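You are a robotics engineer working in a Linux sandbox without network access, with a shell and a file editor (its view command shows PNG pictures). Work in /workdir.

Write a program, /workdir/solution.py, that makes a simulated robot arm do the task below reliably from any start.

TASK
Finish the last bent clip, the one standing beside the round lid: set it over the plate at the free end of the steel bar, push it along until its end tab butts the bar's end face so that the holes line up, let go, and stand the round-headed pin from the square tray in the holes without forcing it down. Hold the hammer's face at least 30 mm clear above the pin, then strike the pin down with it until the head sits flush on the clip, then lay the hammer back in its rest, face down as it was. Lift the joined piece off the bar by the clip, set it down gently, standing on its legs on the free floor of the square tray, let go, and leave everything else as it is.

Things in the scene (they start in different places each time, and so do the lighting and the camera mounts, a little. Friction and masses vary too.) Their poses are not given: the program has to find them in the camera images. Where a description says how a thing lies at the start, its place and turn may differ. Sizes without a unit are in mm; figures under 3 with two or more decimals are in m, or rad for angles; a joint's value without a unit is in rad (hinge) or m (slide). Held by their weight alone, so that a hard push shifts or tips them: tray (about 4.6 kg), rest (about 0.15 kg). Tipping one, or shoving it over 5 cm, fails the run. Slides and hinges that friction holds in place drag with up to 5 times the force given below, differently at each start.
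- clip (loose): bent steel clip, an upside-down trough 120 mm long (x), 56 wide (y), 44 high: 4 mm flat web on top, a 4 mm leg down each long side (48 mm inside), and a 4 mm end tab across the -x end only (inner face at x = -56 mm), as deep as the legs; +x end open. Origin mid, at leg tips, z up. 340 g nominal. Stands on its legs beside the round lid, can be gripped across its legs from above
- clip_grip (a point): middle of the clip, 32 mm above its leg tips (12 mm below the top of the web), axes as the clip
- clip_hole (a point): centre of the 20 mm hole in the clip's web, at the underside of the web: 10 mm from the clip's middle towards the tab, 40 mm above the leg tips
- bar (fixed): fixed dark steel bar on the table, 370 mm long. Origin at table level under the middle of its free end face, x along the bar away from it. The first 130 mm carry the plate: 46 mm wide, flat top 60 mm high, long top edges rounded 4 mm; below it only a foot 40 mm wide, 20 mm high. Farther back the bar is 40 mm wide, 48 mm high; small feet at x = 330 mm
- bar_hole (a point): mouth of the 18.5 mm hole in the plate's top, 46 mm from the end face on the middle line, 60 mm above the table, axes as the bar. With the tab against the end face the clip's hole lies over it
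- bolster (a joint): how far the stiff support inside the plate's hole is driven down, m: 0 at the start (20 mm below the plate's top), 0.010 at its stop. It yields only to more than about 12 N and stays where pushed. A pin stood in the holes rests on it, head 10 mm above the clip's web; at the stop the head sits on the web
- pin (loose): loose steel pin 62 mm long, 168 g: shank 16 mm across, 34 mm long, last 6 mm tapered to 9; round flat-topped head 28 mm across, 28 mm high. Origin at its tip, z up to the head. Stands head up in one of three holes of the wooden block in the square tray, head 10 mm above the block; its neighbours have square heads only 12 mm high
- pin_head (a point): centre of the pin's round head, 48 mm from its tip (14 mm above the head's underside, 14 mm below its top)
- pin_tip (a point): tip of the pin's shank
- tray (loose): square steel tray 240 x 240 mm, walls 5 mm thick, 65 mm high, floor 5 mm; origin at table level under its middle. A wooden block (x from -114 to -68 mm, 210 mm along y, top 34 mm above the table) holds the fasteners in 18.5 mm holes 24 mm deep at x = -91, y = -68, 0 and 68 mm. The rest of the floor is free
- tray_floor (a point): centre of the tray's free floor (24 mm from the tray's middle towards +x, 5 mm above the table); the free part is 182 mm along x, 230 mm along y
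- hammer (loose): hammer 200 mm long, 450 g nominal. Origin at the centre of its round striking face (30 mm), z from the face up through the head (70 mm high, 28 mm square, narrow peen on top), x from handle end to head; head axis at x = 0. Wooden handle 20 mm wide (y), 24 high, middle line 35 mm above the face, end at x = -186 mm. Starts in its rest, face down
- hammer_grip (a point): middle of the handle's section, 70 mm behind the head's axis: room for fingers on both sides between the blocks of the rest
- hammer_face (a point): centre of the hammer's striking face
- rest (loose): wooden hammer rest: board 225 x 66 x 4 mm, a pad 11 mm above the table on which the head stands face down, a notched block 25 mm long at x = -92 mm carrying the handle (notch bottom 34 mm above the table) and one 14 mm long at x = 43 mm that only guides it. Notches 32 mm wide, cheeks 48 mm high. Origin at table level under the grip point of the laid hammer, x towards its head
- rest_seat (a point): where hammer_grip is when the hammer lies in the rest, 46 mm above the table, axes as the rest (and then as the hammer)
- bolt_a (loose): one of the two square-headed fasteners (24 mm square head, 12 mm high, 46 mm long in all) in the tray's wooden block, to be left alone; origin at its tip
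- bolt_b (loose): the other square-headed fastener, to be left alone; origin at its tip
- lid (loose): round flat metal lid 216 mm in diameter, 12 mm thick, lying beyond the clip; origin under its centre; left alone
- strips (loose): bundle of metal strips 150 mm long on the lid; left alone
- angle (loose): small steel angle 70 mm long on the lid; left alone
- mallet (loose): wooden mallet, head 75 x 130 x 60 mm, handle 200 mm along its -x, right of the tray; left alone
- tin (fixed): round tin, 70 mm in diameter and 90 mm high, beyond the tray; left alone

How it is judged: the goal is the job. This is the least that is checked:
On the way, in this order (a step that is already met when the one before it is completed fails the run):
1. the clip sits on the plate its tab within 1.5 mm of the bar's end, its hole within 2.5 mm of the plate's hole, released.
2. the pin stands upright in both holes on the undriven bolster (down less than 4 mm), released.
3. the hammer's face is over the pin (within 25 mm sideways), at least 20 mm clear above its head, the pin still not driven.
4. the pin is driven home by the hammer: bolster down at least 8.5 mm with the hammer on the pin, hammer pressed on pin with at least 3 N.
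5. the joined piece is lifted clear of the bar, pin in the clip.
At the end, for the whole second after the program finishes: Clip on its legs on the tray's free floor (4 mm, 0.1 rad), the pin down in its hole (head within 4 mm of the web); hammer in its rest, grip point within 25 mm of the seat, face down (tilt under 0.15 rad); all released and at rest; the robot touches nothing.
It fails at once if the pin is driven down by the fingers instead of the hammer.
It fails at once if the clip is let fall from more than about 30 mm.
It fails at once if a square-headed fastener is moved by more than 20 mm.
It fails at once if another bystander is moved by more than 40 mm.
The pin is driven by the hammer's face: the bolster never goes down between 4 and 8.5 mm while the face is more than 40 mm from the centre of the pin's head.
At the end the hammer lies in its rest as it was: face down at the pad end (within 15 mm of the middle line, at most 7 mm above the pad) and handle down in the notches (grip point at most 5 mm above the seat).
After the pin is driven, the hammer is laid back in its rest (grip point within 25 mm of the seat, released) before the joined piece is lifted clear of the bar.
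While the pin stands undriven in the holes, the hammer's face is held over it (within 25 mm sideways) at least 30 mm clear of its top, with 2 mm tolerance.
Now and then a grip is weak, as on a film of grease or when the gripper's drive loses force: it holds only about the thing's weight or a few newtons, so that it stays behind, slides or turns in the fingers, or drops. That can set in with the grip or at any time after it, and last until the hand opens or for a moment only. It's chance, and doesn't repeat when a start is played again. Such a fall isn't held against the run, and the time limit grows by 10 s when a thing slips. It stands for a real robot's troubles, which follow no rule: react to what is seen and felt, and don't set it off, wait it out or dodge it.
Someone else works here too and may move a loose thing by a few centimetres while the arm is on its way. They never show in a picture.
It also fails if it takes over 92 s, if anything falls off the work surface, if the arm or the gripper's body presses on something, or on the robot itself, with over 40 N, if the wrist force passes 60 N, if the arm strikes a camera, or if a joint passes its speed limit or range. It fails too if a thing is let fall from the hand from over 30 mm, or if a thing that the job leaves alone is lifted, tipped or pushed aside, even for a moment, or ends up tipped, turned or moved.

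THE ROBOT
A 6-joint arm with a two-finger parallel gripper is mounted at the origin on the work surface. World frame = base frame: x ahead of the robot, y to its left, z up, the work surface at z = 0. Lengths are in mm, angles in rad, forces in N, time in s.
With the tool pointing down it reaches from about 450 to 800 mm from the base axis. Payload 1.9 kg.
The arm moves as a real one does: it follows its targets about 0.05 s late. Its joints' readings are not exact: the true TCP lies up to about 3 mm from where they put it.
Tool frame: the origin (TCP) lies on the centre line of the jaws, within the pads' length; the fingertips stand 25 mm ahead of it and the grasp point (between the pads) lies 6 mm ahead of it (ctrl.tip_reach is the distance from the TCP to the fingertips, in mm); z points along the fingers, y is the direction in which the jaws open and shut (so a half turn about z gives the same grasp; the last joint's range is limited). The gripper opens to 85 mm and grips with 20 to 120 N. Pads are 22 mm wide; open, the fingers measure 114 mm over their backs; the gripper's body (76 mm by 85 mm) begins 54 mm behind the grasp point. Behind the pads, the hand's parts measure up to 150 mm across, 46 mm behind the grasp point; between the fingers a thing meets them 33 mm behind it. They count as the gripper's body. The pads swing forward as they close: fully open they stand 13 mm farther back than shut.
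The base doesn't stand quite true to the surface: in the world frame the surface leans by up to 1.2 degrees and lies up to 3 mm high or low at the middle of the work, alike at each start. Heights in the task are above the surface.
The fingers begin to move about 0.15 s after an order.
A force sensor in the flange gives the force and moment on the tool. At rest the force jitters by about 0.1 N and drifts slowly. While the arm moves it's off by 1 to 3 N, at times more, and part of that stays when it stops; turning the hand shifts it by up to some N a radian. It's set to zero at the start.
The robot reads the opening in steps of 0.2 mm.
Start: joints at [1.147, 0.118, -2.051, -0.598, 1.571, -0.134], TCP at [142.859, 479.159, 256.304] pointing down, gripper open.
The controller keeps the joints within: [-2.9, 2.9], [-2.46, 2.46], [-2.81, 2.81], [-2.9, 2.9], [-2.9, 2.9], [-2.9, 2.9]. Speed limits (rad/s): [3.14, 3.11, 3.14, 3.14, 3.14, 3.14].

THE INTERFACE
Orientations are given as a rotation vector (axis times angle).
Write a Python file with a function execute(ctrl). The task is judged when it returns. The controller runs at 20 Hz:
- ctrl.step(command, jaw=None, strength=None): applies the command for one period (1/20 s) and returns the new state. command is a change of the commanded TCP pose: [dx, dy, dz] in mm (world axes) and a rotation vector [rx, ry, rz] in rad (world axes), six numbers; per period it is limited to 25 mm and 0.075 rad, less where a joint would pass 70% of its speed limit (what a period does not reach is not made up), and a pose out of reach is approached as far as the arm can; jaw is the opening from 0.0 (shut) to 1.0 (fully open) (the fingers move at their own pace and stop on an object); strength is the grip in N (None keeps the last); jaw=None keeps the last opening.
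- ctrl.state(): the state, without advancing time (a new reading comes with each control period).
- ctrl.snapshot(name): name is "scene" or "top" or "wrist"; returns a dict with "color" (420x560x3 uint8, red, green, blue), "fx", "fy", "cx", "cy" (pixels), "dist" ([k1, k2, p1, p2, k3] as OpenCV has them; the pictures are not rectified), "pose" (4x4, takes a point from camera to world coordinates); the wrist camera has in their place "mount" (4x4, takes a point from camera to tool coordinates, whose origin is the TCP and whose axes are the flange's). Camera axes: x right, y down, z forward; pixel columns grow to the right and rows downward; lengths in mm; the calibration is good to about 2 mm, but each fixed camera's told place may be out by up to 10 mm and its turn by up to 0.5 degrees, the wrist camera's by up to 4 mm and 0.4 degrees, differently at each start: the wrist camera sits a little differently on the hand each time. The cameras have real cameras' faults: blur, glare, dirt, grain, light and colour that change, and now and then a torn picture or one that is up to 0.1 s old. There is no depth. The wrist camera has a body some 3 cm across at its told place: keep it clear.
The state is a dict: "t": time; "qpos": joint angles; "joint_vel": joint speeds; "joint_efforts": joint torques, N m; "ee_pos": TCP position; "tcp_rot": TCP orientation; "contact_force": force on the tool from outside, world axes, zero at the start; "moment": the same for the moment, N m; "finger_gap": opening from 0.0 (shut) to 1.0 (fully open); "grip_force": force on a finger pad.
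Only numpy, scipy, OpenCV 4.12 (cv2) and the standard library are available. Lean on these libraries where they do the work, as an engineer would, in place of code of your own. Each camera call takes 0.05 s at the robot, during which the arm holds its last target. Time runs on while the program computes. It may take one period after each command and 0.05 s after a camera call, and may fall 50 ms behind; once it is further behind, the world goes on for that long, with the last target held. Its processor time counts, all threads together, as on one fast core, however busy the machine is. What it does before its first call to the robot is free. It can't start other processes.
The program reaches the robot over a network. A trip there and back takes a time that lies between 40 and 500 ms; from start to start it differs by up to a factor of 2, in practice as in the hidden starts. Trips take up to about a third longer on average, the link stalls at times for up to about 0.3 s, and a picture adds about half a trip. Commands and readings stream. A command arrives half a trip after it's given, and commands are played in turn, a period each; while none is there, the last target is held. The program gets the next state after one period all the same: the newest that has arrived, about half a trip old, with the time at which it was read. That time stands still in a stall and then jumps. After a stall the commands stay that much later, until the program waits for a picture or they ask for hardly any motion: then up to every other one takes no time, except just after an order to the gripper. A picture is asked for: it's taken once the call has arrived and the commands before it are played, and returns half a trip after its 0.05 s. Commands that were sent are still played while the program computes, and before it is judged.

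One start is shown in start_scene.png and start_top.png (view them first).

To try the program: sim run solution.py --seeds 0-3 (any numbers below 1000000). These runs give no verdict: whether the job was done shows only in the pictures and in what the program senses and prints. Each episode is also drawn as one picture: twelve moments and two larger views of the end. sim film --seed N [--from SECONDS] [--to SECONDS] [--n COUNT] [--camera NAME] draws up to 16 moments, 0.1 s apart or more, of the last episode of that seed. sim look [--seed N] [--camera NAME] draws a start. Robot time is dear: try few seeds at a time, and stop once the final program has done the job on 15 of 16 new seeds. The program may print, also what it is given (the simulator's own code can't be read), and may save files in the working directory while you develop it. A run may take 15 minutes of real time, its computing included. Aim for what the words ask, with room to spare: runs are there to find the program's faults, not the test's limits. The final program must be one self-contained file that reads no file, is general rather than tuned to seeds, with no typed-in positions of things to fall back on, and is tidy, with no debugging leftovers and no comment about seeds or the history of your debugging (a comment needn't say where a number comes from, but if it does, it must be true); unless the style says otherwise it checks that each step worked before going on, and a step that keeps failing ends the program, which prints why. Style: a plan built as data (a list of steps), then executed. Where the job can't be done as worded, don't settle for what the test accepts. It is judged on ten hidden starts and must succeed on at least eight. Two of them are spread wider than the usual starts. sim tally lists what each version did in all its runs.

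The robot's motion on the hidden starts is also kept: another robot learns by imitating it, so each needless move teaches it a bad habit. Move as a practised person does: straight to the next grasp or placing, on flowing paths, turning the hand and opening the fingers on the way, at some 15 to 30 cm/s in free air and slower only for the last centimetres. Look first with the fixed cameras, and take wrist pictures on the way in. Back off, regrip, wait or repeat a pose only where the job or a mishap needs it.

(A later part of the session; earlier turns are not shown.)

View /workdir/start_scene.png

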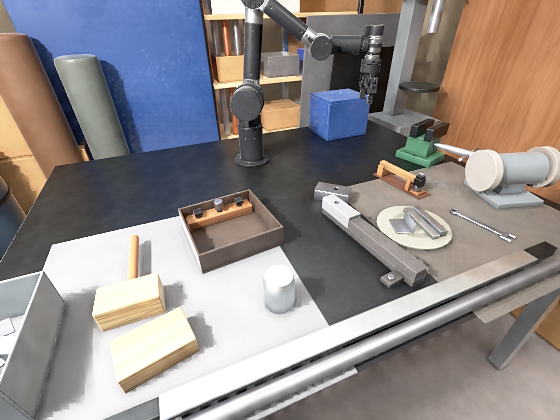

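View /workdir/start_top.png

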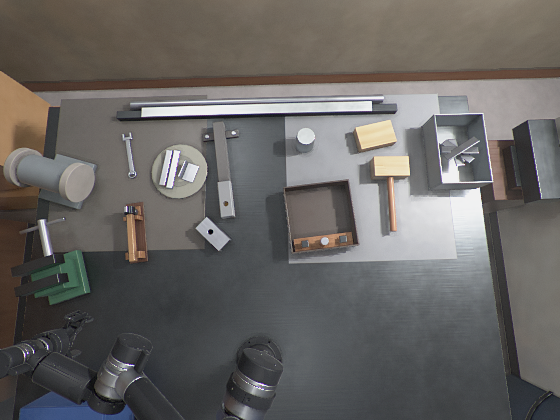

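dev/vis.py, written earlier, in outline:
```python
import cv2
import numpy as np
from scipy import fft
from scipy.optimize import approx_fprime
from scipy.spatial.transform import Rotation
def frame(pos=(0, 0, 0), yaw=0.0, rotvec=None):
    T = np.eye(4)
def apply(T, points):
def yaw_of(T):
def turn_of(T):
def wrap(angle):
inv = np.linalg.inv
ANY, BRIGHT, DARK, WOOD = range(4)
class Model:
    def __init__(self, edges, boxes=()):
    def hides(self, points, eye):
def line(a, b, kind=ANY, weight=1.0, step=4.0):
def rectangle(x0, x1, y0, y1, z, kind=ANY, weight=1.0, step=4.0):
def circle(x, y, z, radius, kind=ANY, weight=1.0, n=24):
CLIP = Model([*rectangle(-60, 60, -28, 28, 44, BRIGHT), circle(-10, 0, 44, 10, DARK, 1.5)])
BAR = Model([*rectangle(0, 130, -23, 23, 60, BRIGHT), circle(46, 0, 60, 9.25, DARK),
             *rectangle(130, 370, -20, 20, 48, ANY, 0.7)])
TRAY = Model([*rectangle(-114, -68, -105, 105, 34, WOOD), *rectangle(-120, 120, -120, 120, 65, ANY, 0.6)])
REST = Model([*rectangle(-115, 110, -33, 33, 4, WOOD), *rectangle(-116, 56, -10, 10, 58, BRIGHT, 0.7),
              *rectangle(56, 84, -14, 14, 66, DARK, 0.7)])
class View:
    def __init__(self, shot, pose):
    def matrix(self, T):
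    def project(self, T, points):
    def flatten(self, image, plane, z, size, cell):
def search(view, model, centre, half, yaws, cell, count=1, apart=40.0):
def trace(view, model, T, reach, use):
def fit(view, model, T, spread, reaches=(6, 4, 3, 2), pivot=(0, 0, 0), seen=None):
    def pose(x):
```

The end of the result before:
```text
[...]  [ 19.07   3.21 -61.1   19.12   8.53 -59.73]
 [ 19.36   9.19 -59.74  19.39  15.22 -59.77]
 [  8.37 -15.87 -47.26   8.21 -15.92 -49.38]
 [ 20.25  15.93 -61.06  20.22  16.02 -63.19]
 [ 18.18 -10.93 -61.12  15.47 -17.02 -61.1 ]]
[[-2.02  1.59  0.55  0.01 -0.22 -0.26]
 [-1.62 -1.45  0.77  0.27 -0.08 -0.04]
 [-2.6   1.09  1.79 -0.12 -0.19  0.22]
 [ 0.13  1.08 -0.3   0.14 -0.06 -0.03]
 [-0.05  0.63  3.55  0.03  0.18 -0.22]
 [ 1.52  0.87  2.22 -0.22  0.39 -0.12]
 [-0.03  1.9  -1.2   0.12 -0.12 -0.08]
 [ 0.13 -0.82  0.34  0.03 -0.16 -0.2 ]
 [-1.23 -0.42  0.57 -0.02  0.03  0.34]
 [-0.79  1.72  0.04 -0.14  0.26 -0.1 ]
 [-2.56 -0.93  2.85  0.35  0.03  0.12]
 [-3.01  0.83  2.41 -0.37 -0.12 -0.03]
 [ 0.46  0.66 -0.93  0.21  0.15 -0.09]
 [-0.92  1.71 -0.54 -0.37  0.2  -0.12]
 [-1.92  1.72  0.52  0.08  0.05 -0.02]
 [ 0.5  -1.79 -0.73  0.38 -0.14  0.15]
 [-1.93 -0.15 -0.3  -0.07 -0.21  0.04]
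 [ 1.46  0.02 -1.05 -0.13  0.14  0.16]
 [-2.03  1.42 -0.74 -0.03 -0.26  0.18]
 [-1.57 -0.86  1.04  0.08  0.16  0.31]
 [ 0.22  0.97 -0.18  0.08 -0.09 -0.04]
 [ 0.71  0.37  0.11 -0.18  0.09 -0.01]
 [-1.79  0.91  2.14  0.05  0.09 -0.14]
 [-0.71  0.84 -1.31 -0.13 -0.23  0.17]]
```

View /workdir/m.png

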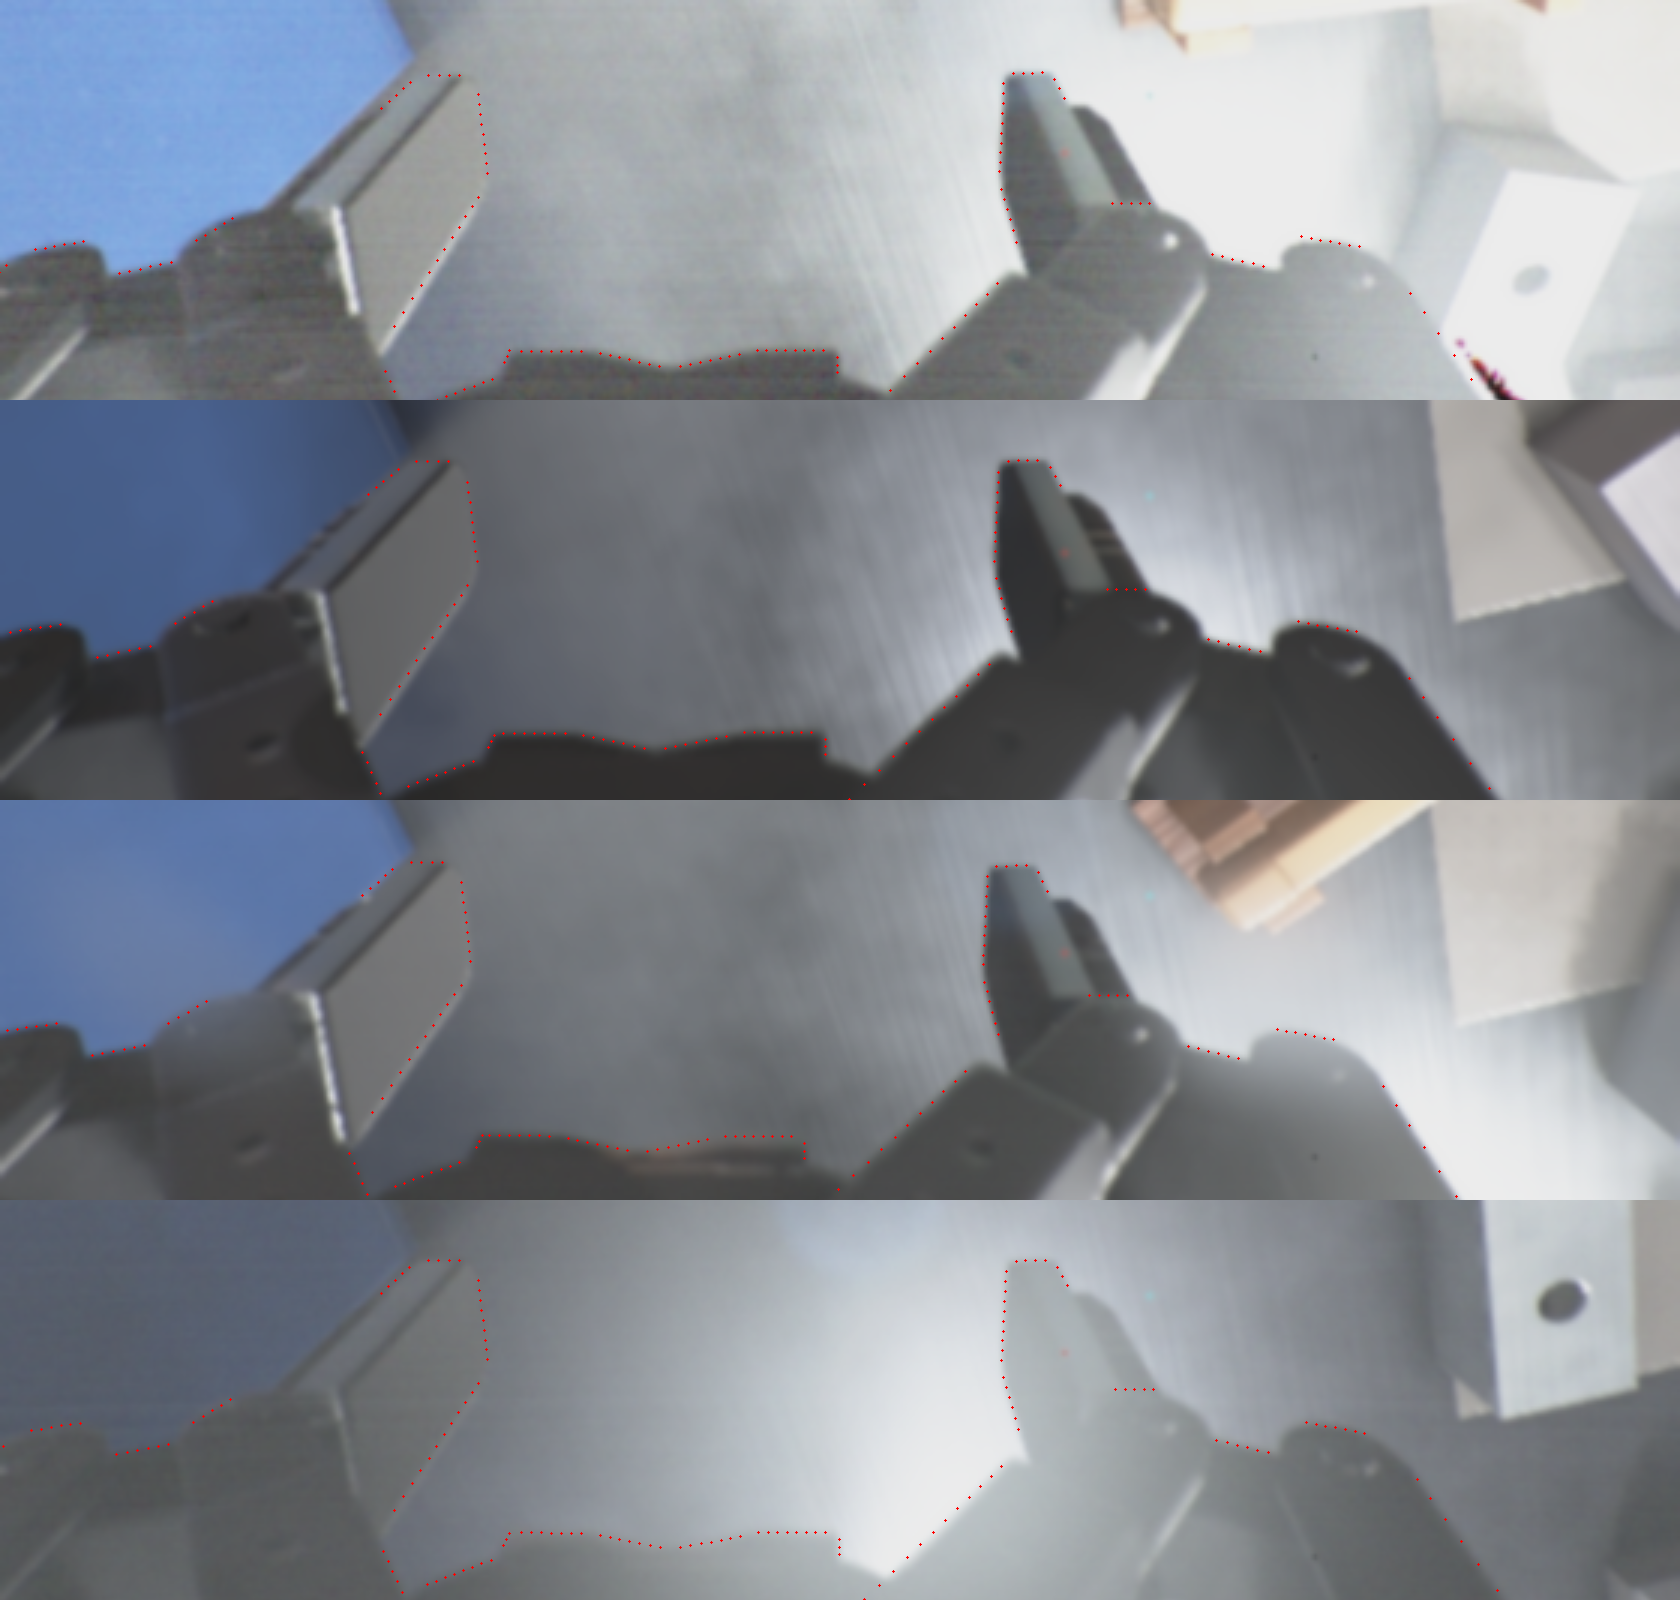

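```bash
cd /workdir; cat > dev/t3.py <<'E'
import sys,pickle; sys.path.insert(0,'dev')
from vis import *
from scipy.optimize import least_squares
np.set_printoptions(precision=2,suppress=True,linewidth=200)
S,N=pickle.load(open('data/hand.pkl','rb'))
HAND=Model([line(a,b,step=np.linalg.norm(b-a)/(n+.01)) for i,((a,b),n) in enumerate(zip(S,N)) if i not in (12,22)])
def calib(sn):
    v=View(sn,sn['mount']); M=np.array(sn['mount'])
    r=max([fit(v,HAND,frame((x,y,0)),np.r_[2,2,2,.003,.003,.003],(8,5,3,2),M[:3,3]) for x in (-2,2) for y in (-2,2)],key=lambda r:r[1])
    return inv(r[0])@M,r[1]
Q=[];P=[]
for sd in (1,2):
    D=pickle.load(open(f'data/v_{sd}.pkl','rb')); L=D['log']; O=D['notes'][0]
    Q+=[l[3]['qpos'] for l in L]; P+=[l[3]['ee_pos'] for l in L]
    M0=np.array(D['snaps'][0][1]['mount'])
    for k in (0,2,3,4,5,6,7,8):
        M,q=calib(D['snaps'][k][1]); print(k,round(q,2),(M-M0)[:3,3],np.degrees(turn_of(M@inv(M0))))
    M,q=calib(D['snaps'][0][1])
    for (n,p,s,i),name in zip(D['snaps'][2:],'rest rest clip clip bar bar tray tray bar'.split()):
        v=View(p,frame(s['ee_pos'],rotvec=s['tcp_rot'])@M); m=globals()[name.upper()]
        sc,T=search(v,m,O[name],(45,45),np.radians(np.arange(-12,13,3)),2)[0]
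        T,q=fit(v,m,T,(5,5,5,.02,.02,.05))
        print(name,round(sc,2),round(q,2),T[:3,3],np.degrees(yaw_of(T)).round(2),np.degrees(T[:2,2]),'top',O[name][:2,3])
    if sd==1:
        c=D['snaps'][0][2]['ee_pos']+np.cumsum([l[0][:3] for l in L],0)
        i0=D['snaps'][-1][3]
        for i in range(i0-22,i0+24): print(i-i0,round(L[i][3]['t'],3),c[i],L[i][3]['ee_pos']-c[i],L[i][3]['contact_force'])
Q=np.array(Q);P=np.array(P)
def fk(p,q):
    a=q[:,1]; b=q[:,1]-q[:,2]
    r=p[0]+p[1]*np.sin(a)+p[2]*np.sin(b)+p[5]*np.cos(a)+p[6]*np.cos(b); z=p[3]+p[1]*np.cos(a)+p[2]*np.cos(b)-p[5]*np.sin(a)-p[6]*np.sin(b)
    return np.c_[r*np.cos(q[:,0])-p[4]*np.sin(q[:,0]),r*np.sin(q[:,0])+p[4]*np.cos(q[:,0]),z]
o=least_squares(lambda p:(fk(p,Q)-P).ravel(),[100,400,400,0,60,0,0]); print(o.x,o.fun.std())
E
python3 dev/t3.py
```

```text
0 0.87 [ 1.65  1.5  -0.69] [-0.2   0.04  0.02]
2 0.92 [ 1.71  1.28 -0.6 ] [-0.23  0.04 -0.05]
3 0.91 [ 1.73  1.37 -0.56] [-0.23  0.03 -0.  ]
4 0.78 [ 2.08  1.11 -0.33] [-0.19 -0.   -0.17]
5 0.76 [ 1.99  1.11 -0.13] [-0.16  0.03 -0.17]
6 0.83 [ 1.73  1.38 -0.59] [-0.24  0.08  0.06]
7 0.88 [ 1.65  1.3  -0.55] [-0.21  0.08 -0.03]
8 0.95 [ 1.67  1.22 -0.6 ] [-0.23  0.04 -0.07]
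rest 0.65 0.72 [339.28 425.92   2.2 ] 24.29 [-1.22 -1.08] top [348. 440.]
rest 0.62 0.75 [352.84 431.77   3.59] 24.27 [-0.06 -0.57] top [348. 440.]
clip 0.89 0.95 [389.7  278.22   4.7 ] -102.72 [-0.32  0.19] top [380. 288.]
clip 0.87 0.94 [389.72 278.23   4.72] -102.78 [-0.39  0.26] top [380. 288.]
bar 0.69 0.85 [482.62  69.15  -0.46] 8.13 [-0.07  0.01] top [472.  80.]
bar 0.67 0.81 [480.84  68.12   0.78] 8.58 [0.62 0.1 ] top [472.  80.]
tray 0.47 0.83 [ 484.27 -214.1    -2.66] 0.86 [-0.23 -0.09] top [ 480. -196.]
tray 0.34 0.62 [ 491.58 -215.21    2.34] 0.39 [-1.67 -1.26] top [ 480. -196.]
bar 0.53 0.62 [479.69  67.52   0.38] 8.57 [ 1.06 -0.04] top [472.  80.]
-22 13.508 [456.35 -41.71 133.91] [-17.76 -21.35  -0.55] [-8.02  0.1   0.56]
-21 13.558 [463.83 -32.12 134.34] [-17.79 -21.26  -0.6 ] [-8.03 -0.68  0.49]
-20 13.608 [471.32 -22.53 134.78] [-17.81 -21.23  -0.62] [-7.9  -0.31 -0.25]
-19 13.658 [478.8  -12.94 135.21] [-17.81 -21.22  -0.64] [-6.92 -0.06  0.6 ]
-18 13.7 [486.28  -3.35 135.65] [-19.07 -22.81  -0.74] [-7.93 -0.48 -1.56]
-17 13.758 [493.77   6.23 136.08] [-17.84 -21.22  -0.68] [-7.06  0.03 -0.16]
-16 13.808 [501.25  15.82 136.51] [-17.85 -21.2   -0.7 ] [-7.03 -0.7   0.04]
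-15 13.858 [508.73  25.41 136.95] [-17.86 -21.22  -0.74] [-7.71  0.24 -1.24]
-14 13.9 [516.22  35.   137.38] [-19.11 -22.81  -0.8 ] [-7.55  0.07 -0.26]
-13 13.958 [523.7   44.59 137.82] [-17.89 -21.22  -0.78] [-8.09  0.77  0.82]
-12 14.0 [531.19  54.18 138.25] [-19.14 -22.84  -0.85] [-7.44 -0.56  0.03]
-11 14.058 [538.67  63.76 138.69] [-17.9  -21.24  -0.81] [-7.37  0.17 -0.02]
-10 14.1 [545.65  72.71 139.09] [-18.66 -22.21  -0.89] [-7.89 -0.3   0.03]
-9 14.142 [551.64  80.38 139.44] [-18.42 -21.88  -0.89] [-7.38 -0.03  0.42]
-8 14.208 [556.13  86.14 139.7 ] [-13.18 -15.21  -0.6 ] [-6.89  0.14  0.67]
-7 14.258 [559.12  89.97 139.88] [ -9.61 -10.77  -0.36] [-7.51 -0.21  0.92]
-6 14.308 [560.62  91.89 139.96] [-5.86 -6.04 -0.15] [-6.56  0.41  0.12]
-5 14.358 [561.12  92.53 139.99] [-2.74 -2.01 -0.03] [-7.47  0.64  0.01]
-4 14.408 [561.12  92.53 139.99] [-0.82  0.53 -0.05] [-7.18  0.9  -0.07]
-3 14.45 [561.12  92.53 139.99] [-0.26  1.29 -0.07] [-7.86  0.37 -0.46]
-2 14.5 [561.12  92.53 139.99] [-0.31  1.31 -0.19] [-7.9  0.2 -1.1]
-1 14.55 [561.12  92.53 139.99] [-0.39  1.3  -0.27] [-7.71  0.02 -0.7 ]
0 14.75 [561.12  92.53 139.33] [-0.62  1.31  0.16] [-7.18 -0.22 -0.38]
1 14.8 [561.12  92.53 137.33] [-0.66  1.3   2.11] [-7.54  0.2  -0.51]
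2 14.858 [561.12  92.53 133.33] [-0.66  1.31  6.11] [-7.27  0.02 -0.29]
3 14.908 [561.12  92.53 127.33] [-0.58  1.31 11.57] [-8.35  0.11  0.16]
4 14.958 [561.12  92.53 119.99] [ 0.81  1.36 17.66] [-7.63 -0.67  0.9 ]
5 15.0 [561.12  92.53 112.66] [ 2.08  1.42 22.14] [-6.47 -1.35  1.72]
6 15.05 [561.12  92.53 106.66] [ 2.54  1.43 21.77] [-7.69  0.41  1.02]
7 15.108 [561.12  92.53 102.66] [ 2.    1.42 15.99] [-7.41 -1.76  0.84]
8 15.158 [561.12  92.53 100.66] [1.22 1.38 9.86] [-7.48  0.09 -1.1 ]
9 15.208 [561.12  92.53  99.99] [0.51 1.34 4.31] [-7.54 -0.53 -1.86]
10 15.258 [561.12  92.53  99.99] [0.12 1.32 0.76] [-6.84  0.3  -1.95]
11 15.292 [561.12  92.53  99.99] [ 0.04  1.33 -0.17] [-7.47  0.24 -1.09]
12 15.358 [561.12  92.53  99.99] [ 0.25  1.26 -0.07] [-7.12 -0.13 -0.31]
13 15.408 [561.12  92.53  99.99] [ 0.32  1.2  -0.  ] [-7.16 -0.21 -0.37]
14 15.458 [561.12  92.53  99.59] [0.32 1.11 0.4 ] [-7.05 -0.44  0.04]
15 15.508 [561.12  92.53  99.19] [0.2  0.92 0.68] [-7.14 -0.04 -0.21]
16 15.533 [561.12  92.53  98.79] [0.15 0.83 1.06] [-7.22 -0.15 -0.53]
17 15.592 [561.12  92.53  98.39] [0.21 0.65 1.57] [-7.43 -0.41 -0.57]
18 15.65 [561.12  92.53  97.99] [0.39 0.51 2.19] [-7.45 -0.42 -0.64]
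19 15.708 [561.12  92.53  97.59] [0.51 0.42 2.76] [-7.96 -0.17 -0.57]
20 15.758 [561.12  92.53  97.19] [0.68 0.35 3.3 ] [-7.7   0.15 -0.34]
21 15.808 [561.12  92.53  96.79] [0.72 0.33 3.45] [-7.43  0.26 -0.35]
22 15.85 [561.12  92.53  96.39] [0.69 0.29 3.37] [-7.83  0.07 -0.01]
23 15.9 [561.12  92.53  95.99] [0.55 0.27 3.  ] [-7.9 -0.  -0.7]
0 0.93 [ 2.7  -1.07 -1.75] [ 0.1   0.1  -0.19]
2 0.86 [ 2.54 -1.15 -1.34] [ 0.06  0.08 -0.13]
3 0.91 [ 2.92 -0.96 -1.62] [ 0.14  0.07 -0.18]
4 0.73 [ 3.62 -0.63 -1.78] [ 0.19 -0.    0.01]
5 0.81 [ 2.75 -1.42 -1.98] [-0.08  0.17 -0.04]
6 0.82 [ 2.57 -1.27 -1.29] [ 0.03  0.05 -0.17]
7 0.87 [ 2.49 -1.25 -1.3 ] [ 0.04  0.11 -0.18]
8 0.9 [ 3.27 -0.85 -2.08] [ 0.19  0.05 -0.13]
rest 0.65 0.8 [424.74 484.31   3.5 ] 7.64 [ 0.88 -1.53] top [436. 484.]
rest 0.58 0.71 [424.56 484.37   4.16] 7.62 [ 0.16 -1.75] top [436. 484.]
clip 0.85 0.96 [393.62 274.51   4.91] -54.19 [-0.71  0.27] top [384. 284.]
clip 0.84 0.96 [393.4  274.71   4.5 ] -54.15 [-0.88  0.11] top [384. 284.]
bar 0.76 0.8 [450.12  91.53   0.63] -6.67 [0.09 0.07] top [460.  92.]
bar 0.79 0.91 [448.57  90.65   2.12] -6.62 [0.85 0.09] top [460.  92.]
tray 0.57 0.87 [ 535.66 -196.72    0.74] -3.48 [0.31 0.32] top [ 544. -192.]
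tray 0.43 0.78 [ 536.69 -196.89    2.25] -3.86 [ 0.1  -0.51] top [ 544. -192.]
bar 0.6 0.6 [447.65  91.31  -0.05] -6.59 [ 0.85 -0.3 ] top [460.  92.]
[213.9  357.04 290.41  65.63  66.76   0.04  -0.08] 0.5652927419893208
```

```bash
cd /workdir; cat > dev/t4.py <<'E'
import sys,pickle; sys.path.insert(0,'dev')
from vis import *
R=[]
for sd in (1,2):
    D=pickle.load(open(f'data/v_{sd}.pkl','rb'))['snaps']
    g=lambda k,x,y,w,h: cv2.resize(D[k][1]['color'][y:y+h,x:x+w,::-1],None,fx=3,fy=3,interpolation=cv2.INTER_CUBIC)
    R.append(np.hstack([g(2,200,60,120,300),g(3,190,60,130,300),g(7,210,20,110,300),g(6,210,0,100,300),g(9,330 if sd==1 else 200,60,130,300)]))
cv2.imwrite('m.png',np.vstack(R))
E
python3 dev/t4.py
```

View /workdir/m.png

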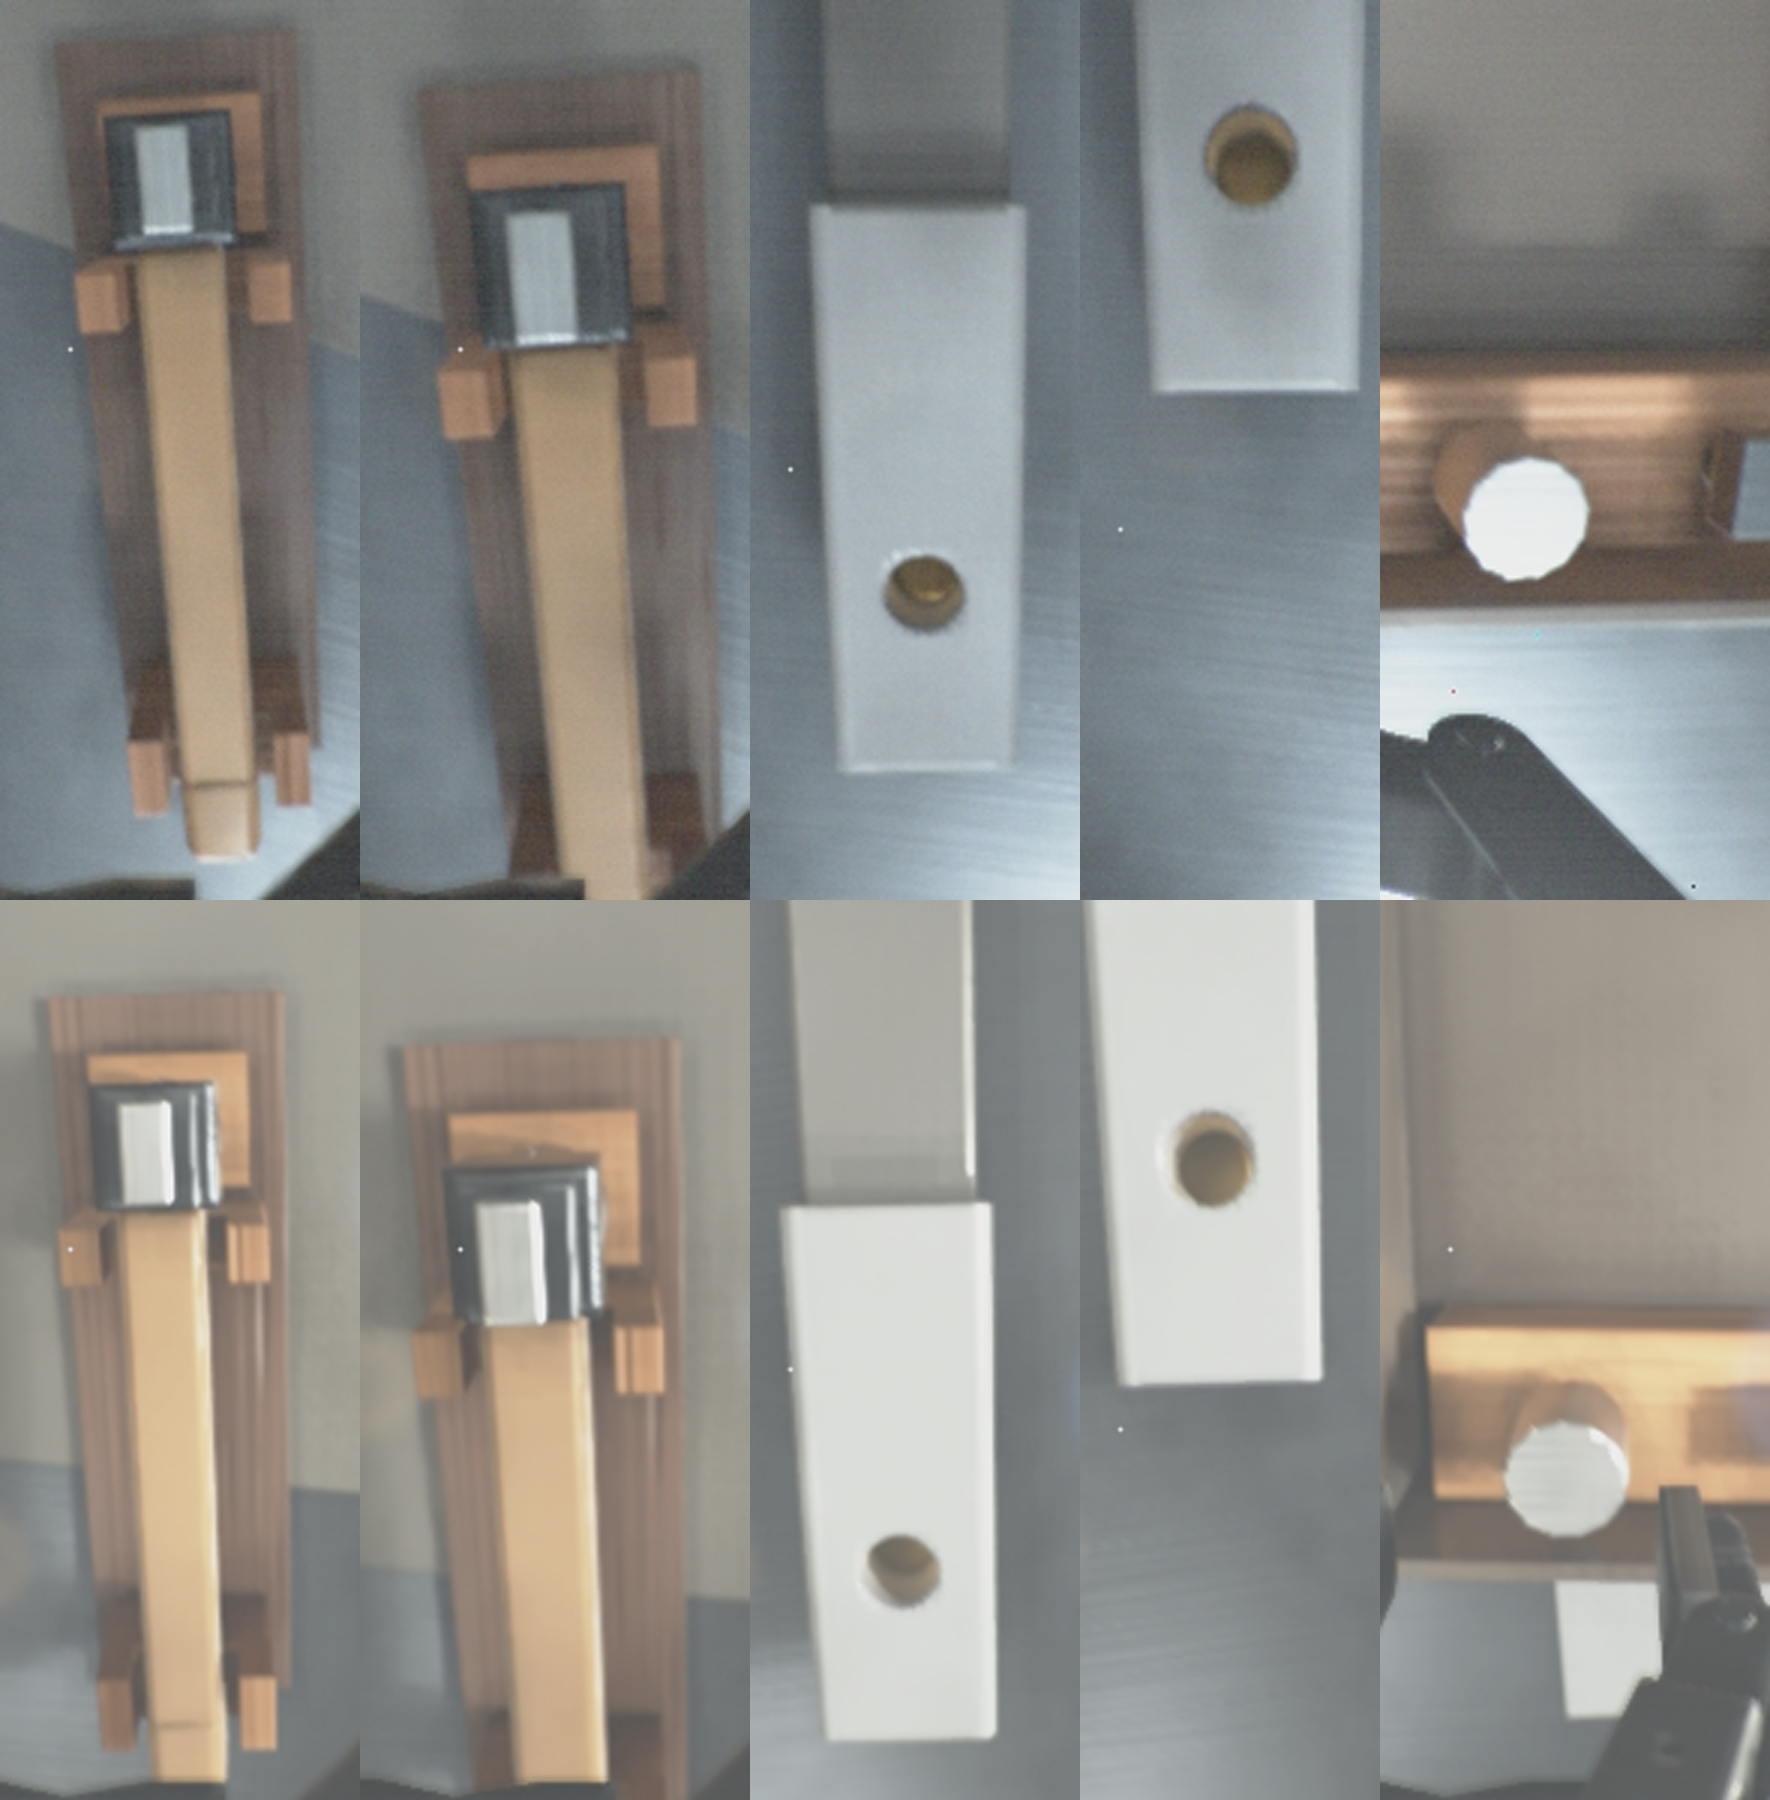

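```bash
cd /workdir; cat > dev/com.py <<'E'
import sys,pickle; sys.path.insert(0,'dev')
from vis import *
np.set_printoptions(precision=2,suppress=True,linewidth=200)
S,N=pickle.load(open('data/hand.pkl','rb'))
HAND=Model([line(a,b,step=np.linalg.norm(b-a)/(n+.01)) for i,((a,b),n) in enumerate(zip(S,N)) if i not in (12,22)])
def calib(sn):
    v=View(sn,sn['mount']); M=np.array(sn['mount'])
    r=max([fit(v,HAND,frame((x,y,0)),np.r_[2,2,2,.003,.003,.003],(8,5,3,2),M[:3,3]) for x in (-2,2) for y in (-2,2)],key=lambda r:r[1])
    return inv(r[0])@M,r[1]
E
cat > dev/t5.py <<'E'
exec(open('dev/com.py').read())
R=Model([*rectangle(36,50,16,26,48,step=2),*rectangle(36,50,-26,-16,48,step=2),*rectangle(-104.5,-79.5,16,26,48,step=2),*rectangle(-104.5,-79.5,-26,-16,48,step=2),line((-90,-33,4),(100,-33,4)),line((60,33,4),(100,33,4))])
out=[]
for sd,p0,yw in ((1,(352.8,431.8,3.6),24.3),(2,(424.6,484.3,4),7.6)):
    D=pickle.load(open(f'data/v_{sd}.pkl','rb')); M,q=calib(D['snaps'][0][1])
    n,p,s,i=D['snaps'][2]; v=View(p,frame(s['ee_pos'],rotvec=s['tcp_rot'])@M)
    T,q=fit(v,R,frame(p0,np.radians(yw)),(5,5,5,.01,.01,.05),(8,6,4,3,2)); print(T[:3,3],q)
    row=[]
    for z in (4,11,48,58,70,81):
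        im=v.flatten(v.rgb,T@frame((-130,-40,0)),z,(1000,320),.25).astype('uint8')[...,::-1].copy()
        for x in range(-130,121,10):
            for y in range(-40,41,10): cv2.circle(im,((x+130)*4,(y+40)*4),2 if x%50==0 else 1,(0,0,255) if y else (255,0,0),-1)
        cv2.putText(im,str(z),(5,30),0,1,(0,255,255),2); row.append(im)
    out.append(np.vstack(row))
cv2.imwrite('m.png',np.hstack(out))
E
python3 dev/t5.py
```

View /workdir/m.png

```text
[354.9  432.95   4.6 ] 0.9945308917519674
[425.87 484.98   3.29] 0.942109781538131
```

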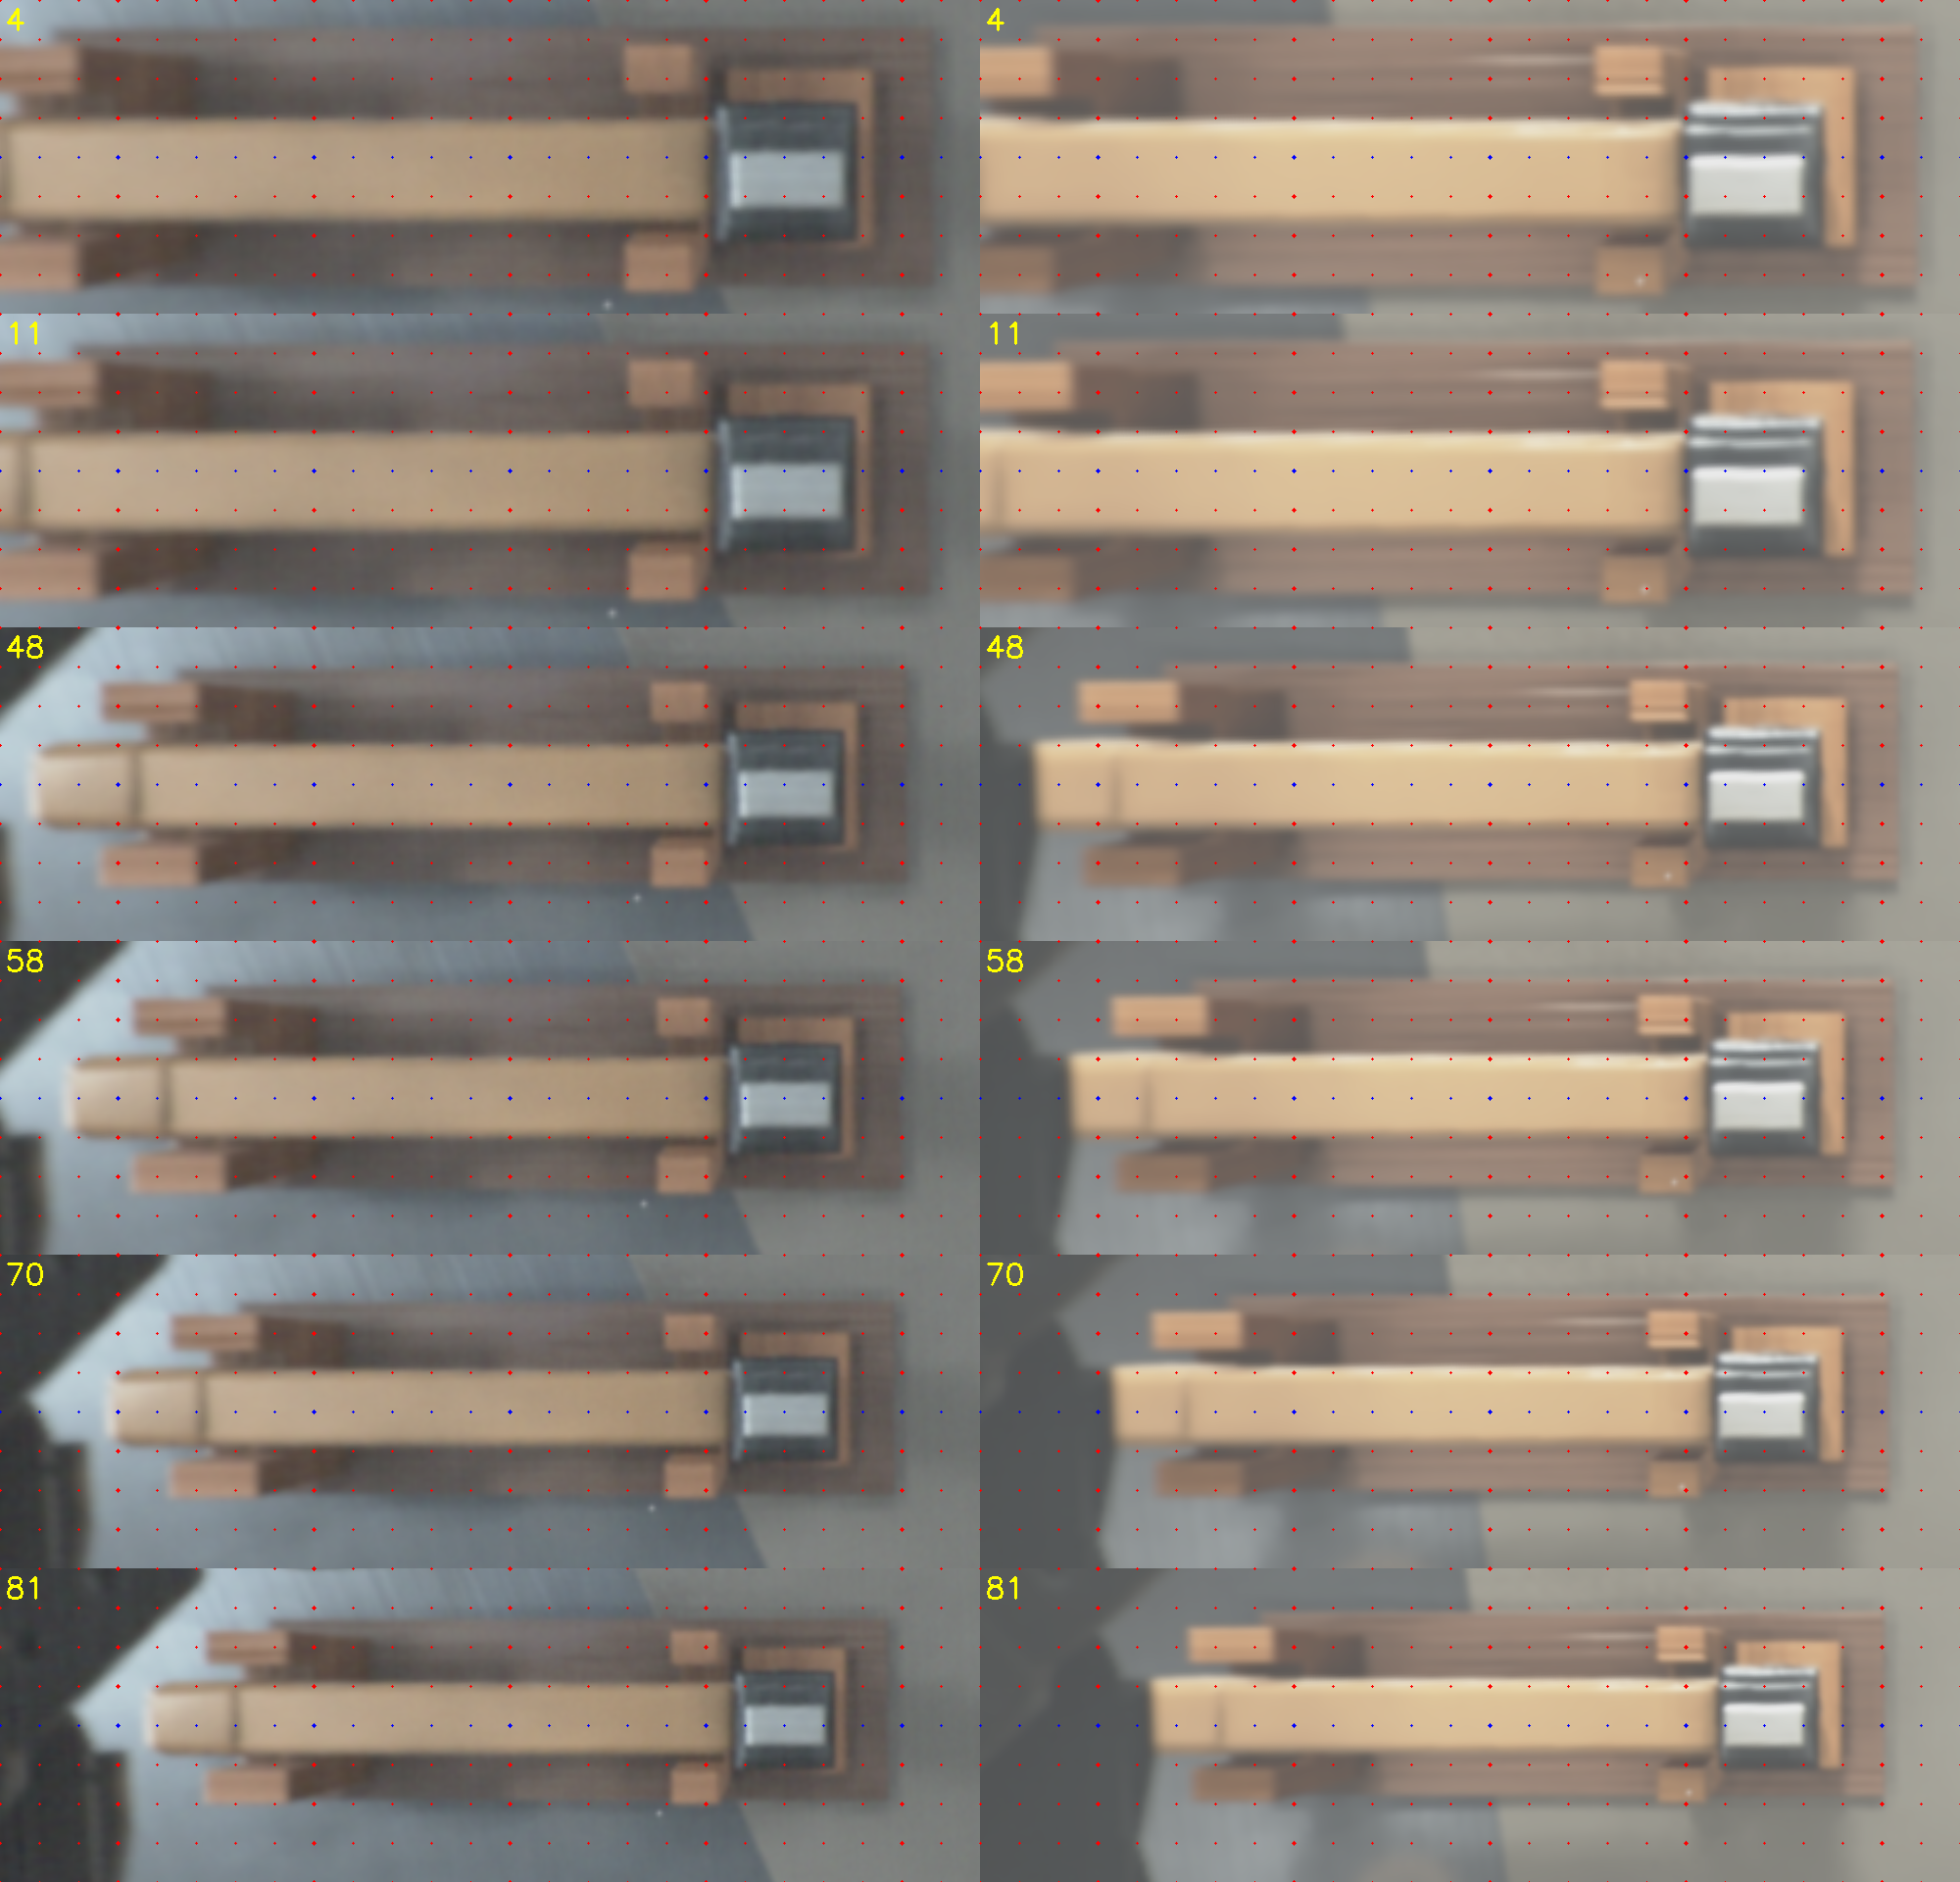

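```bash
cd /workdir; python3 - <<'E'
import pickle,numpy as np
S,N=pickle.load(open('data/hand.pkl','rb'))
S=S*[1,-1,-1]
rows=[ '('+', '.join('%.1f'%x for x in s.ravel())+')' for i,s in enumerate(S) if i not in (12,22)]
print('\n'.join('    '+', '.join(rows[i:i+2])+',' for i in range(0,len(rows),2)))
D=pickle.load(open('data/v_1.pkl','rb'))
print([round(l[3]['finger_gap']*85,1) for l in D['log'] if l[1] is not None][:50])
E
```

```text
    (10.9, -41.9, -4.7, 11.0, -47.9, -4.9), (7.2, -42.5, -10.5, -10.4, -42.5, -10.2),
    (-11.0, -42.5, -9.0, -11.0, -42.3, 7.0), (10.5, -48.8, -5.1, 10.5, -48.9, 3.7),
    (11.1, 47.9, -4.8, 11.0, 41.5, -4.8), (5.6, 42.4, -10.5, -10.2, 42.5, -10.2),
    (-11.0, 42.5, -7.2, -11.0, 42.3, 23.6), (9.8, 50.1, -5.8, 9.8, 50.7, 4.0),
    (25.8, -28.9, 59.5, 26.0, -17.1, 73.2), (11.9, -55.0, 38.3, 11.8, -60.4, 40.6),
    (14.1, -70.8, 45.9, 17.2, -63.9, 79.8), (14.2, -63.9, 38.7, 14.3, -69.8, 40.7),
    (17.1, 48.0, 43.2, 17.1, 46.5, 38.7), (11.7, 70.0, 46.4, 11.6, 71.6, 38.7),
    (15.8, 64.9, 42.6, 15.8, 60.4, 41.0), (11.4, 59.3, 40.5, 11.4, 54.2, 38.6),
    (23.0, 17.2, 65.1, 23.0, 13.3, 69.7), (19.3, 9.7, 59.7, 19.4, 4.1, 59.8),
    (19.8, 3.2, 60.4, 19.9, -2.6, 62.0), (19.1, -3.2, 61.1, 19.1, -8.5, 59.7),
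    (19.4, -9.2, 59.7, 19.4, -15.2, 59.8), (20.2, -15.9, 61.1, 20.2, -16.0, 63.2),
    (18.2, 10.9, 61.1, 15.5, 17.0, 61.1),
[84.9, 84.9, 84.9, 84.9, 80.5, 72.9, 67.1, 59.9, 51.4, 47.0, 46.7, 46.7, 46.7, 46.7, 46.7, 46.7, 46.7, 46.7, 46.7, 46.7, 44.4, 34.7, 27.3, 19.9, 12.3, 4.9, 0.2, 0.0, 0.0, 0.0, 0.0, 0.0, 0.0, 0.0, 0.0, 0.0, 0.0, 0.0, 0.0, 0.0, 0.0, 0.0, 0.0, 0.0, 0.0, 0.0, 0.0, 0.0, 0.0, 0.0]
```

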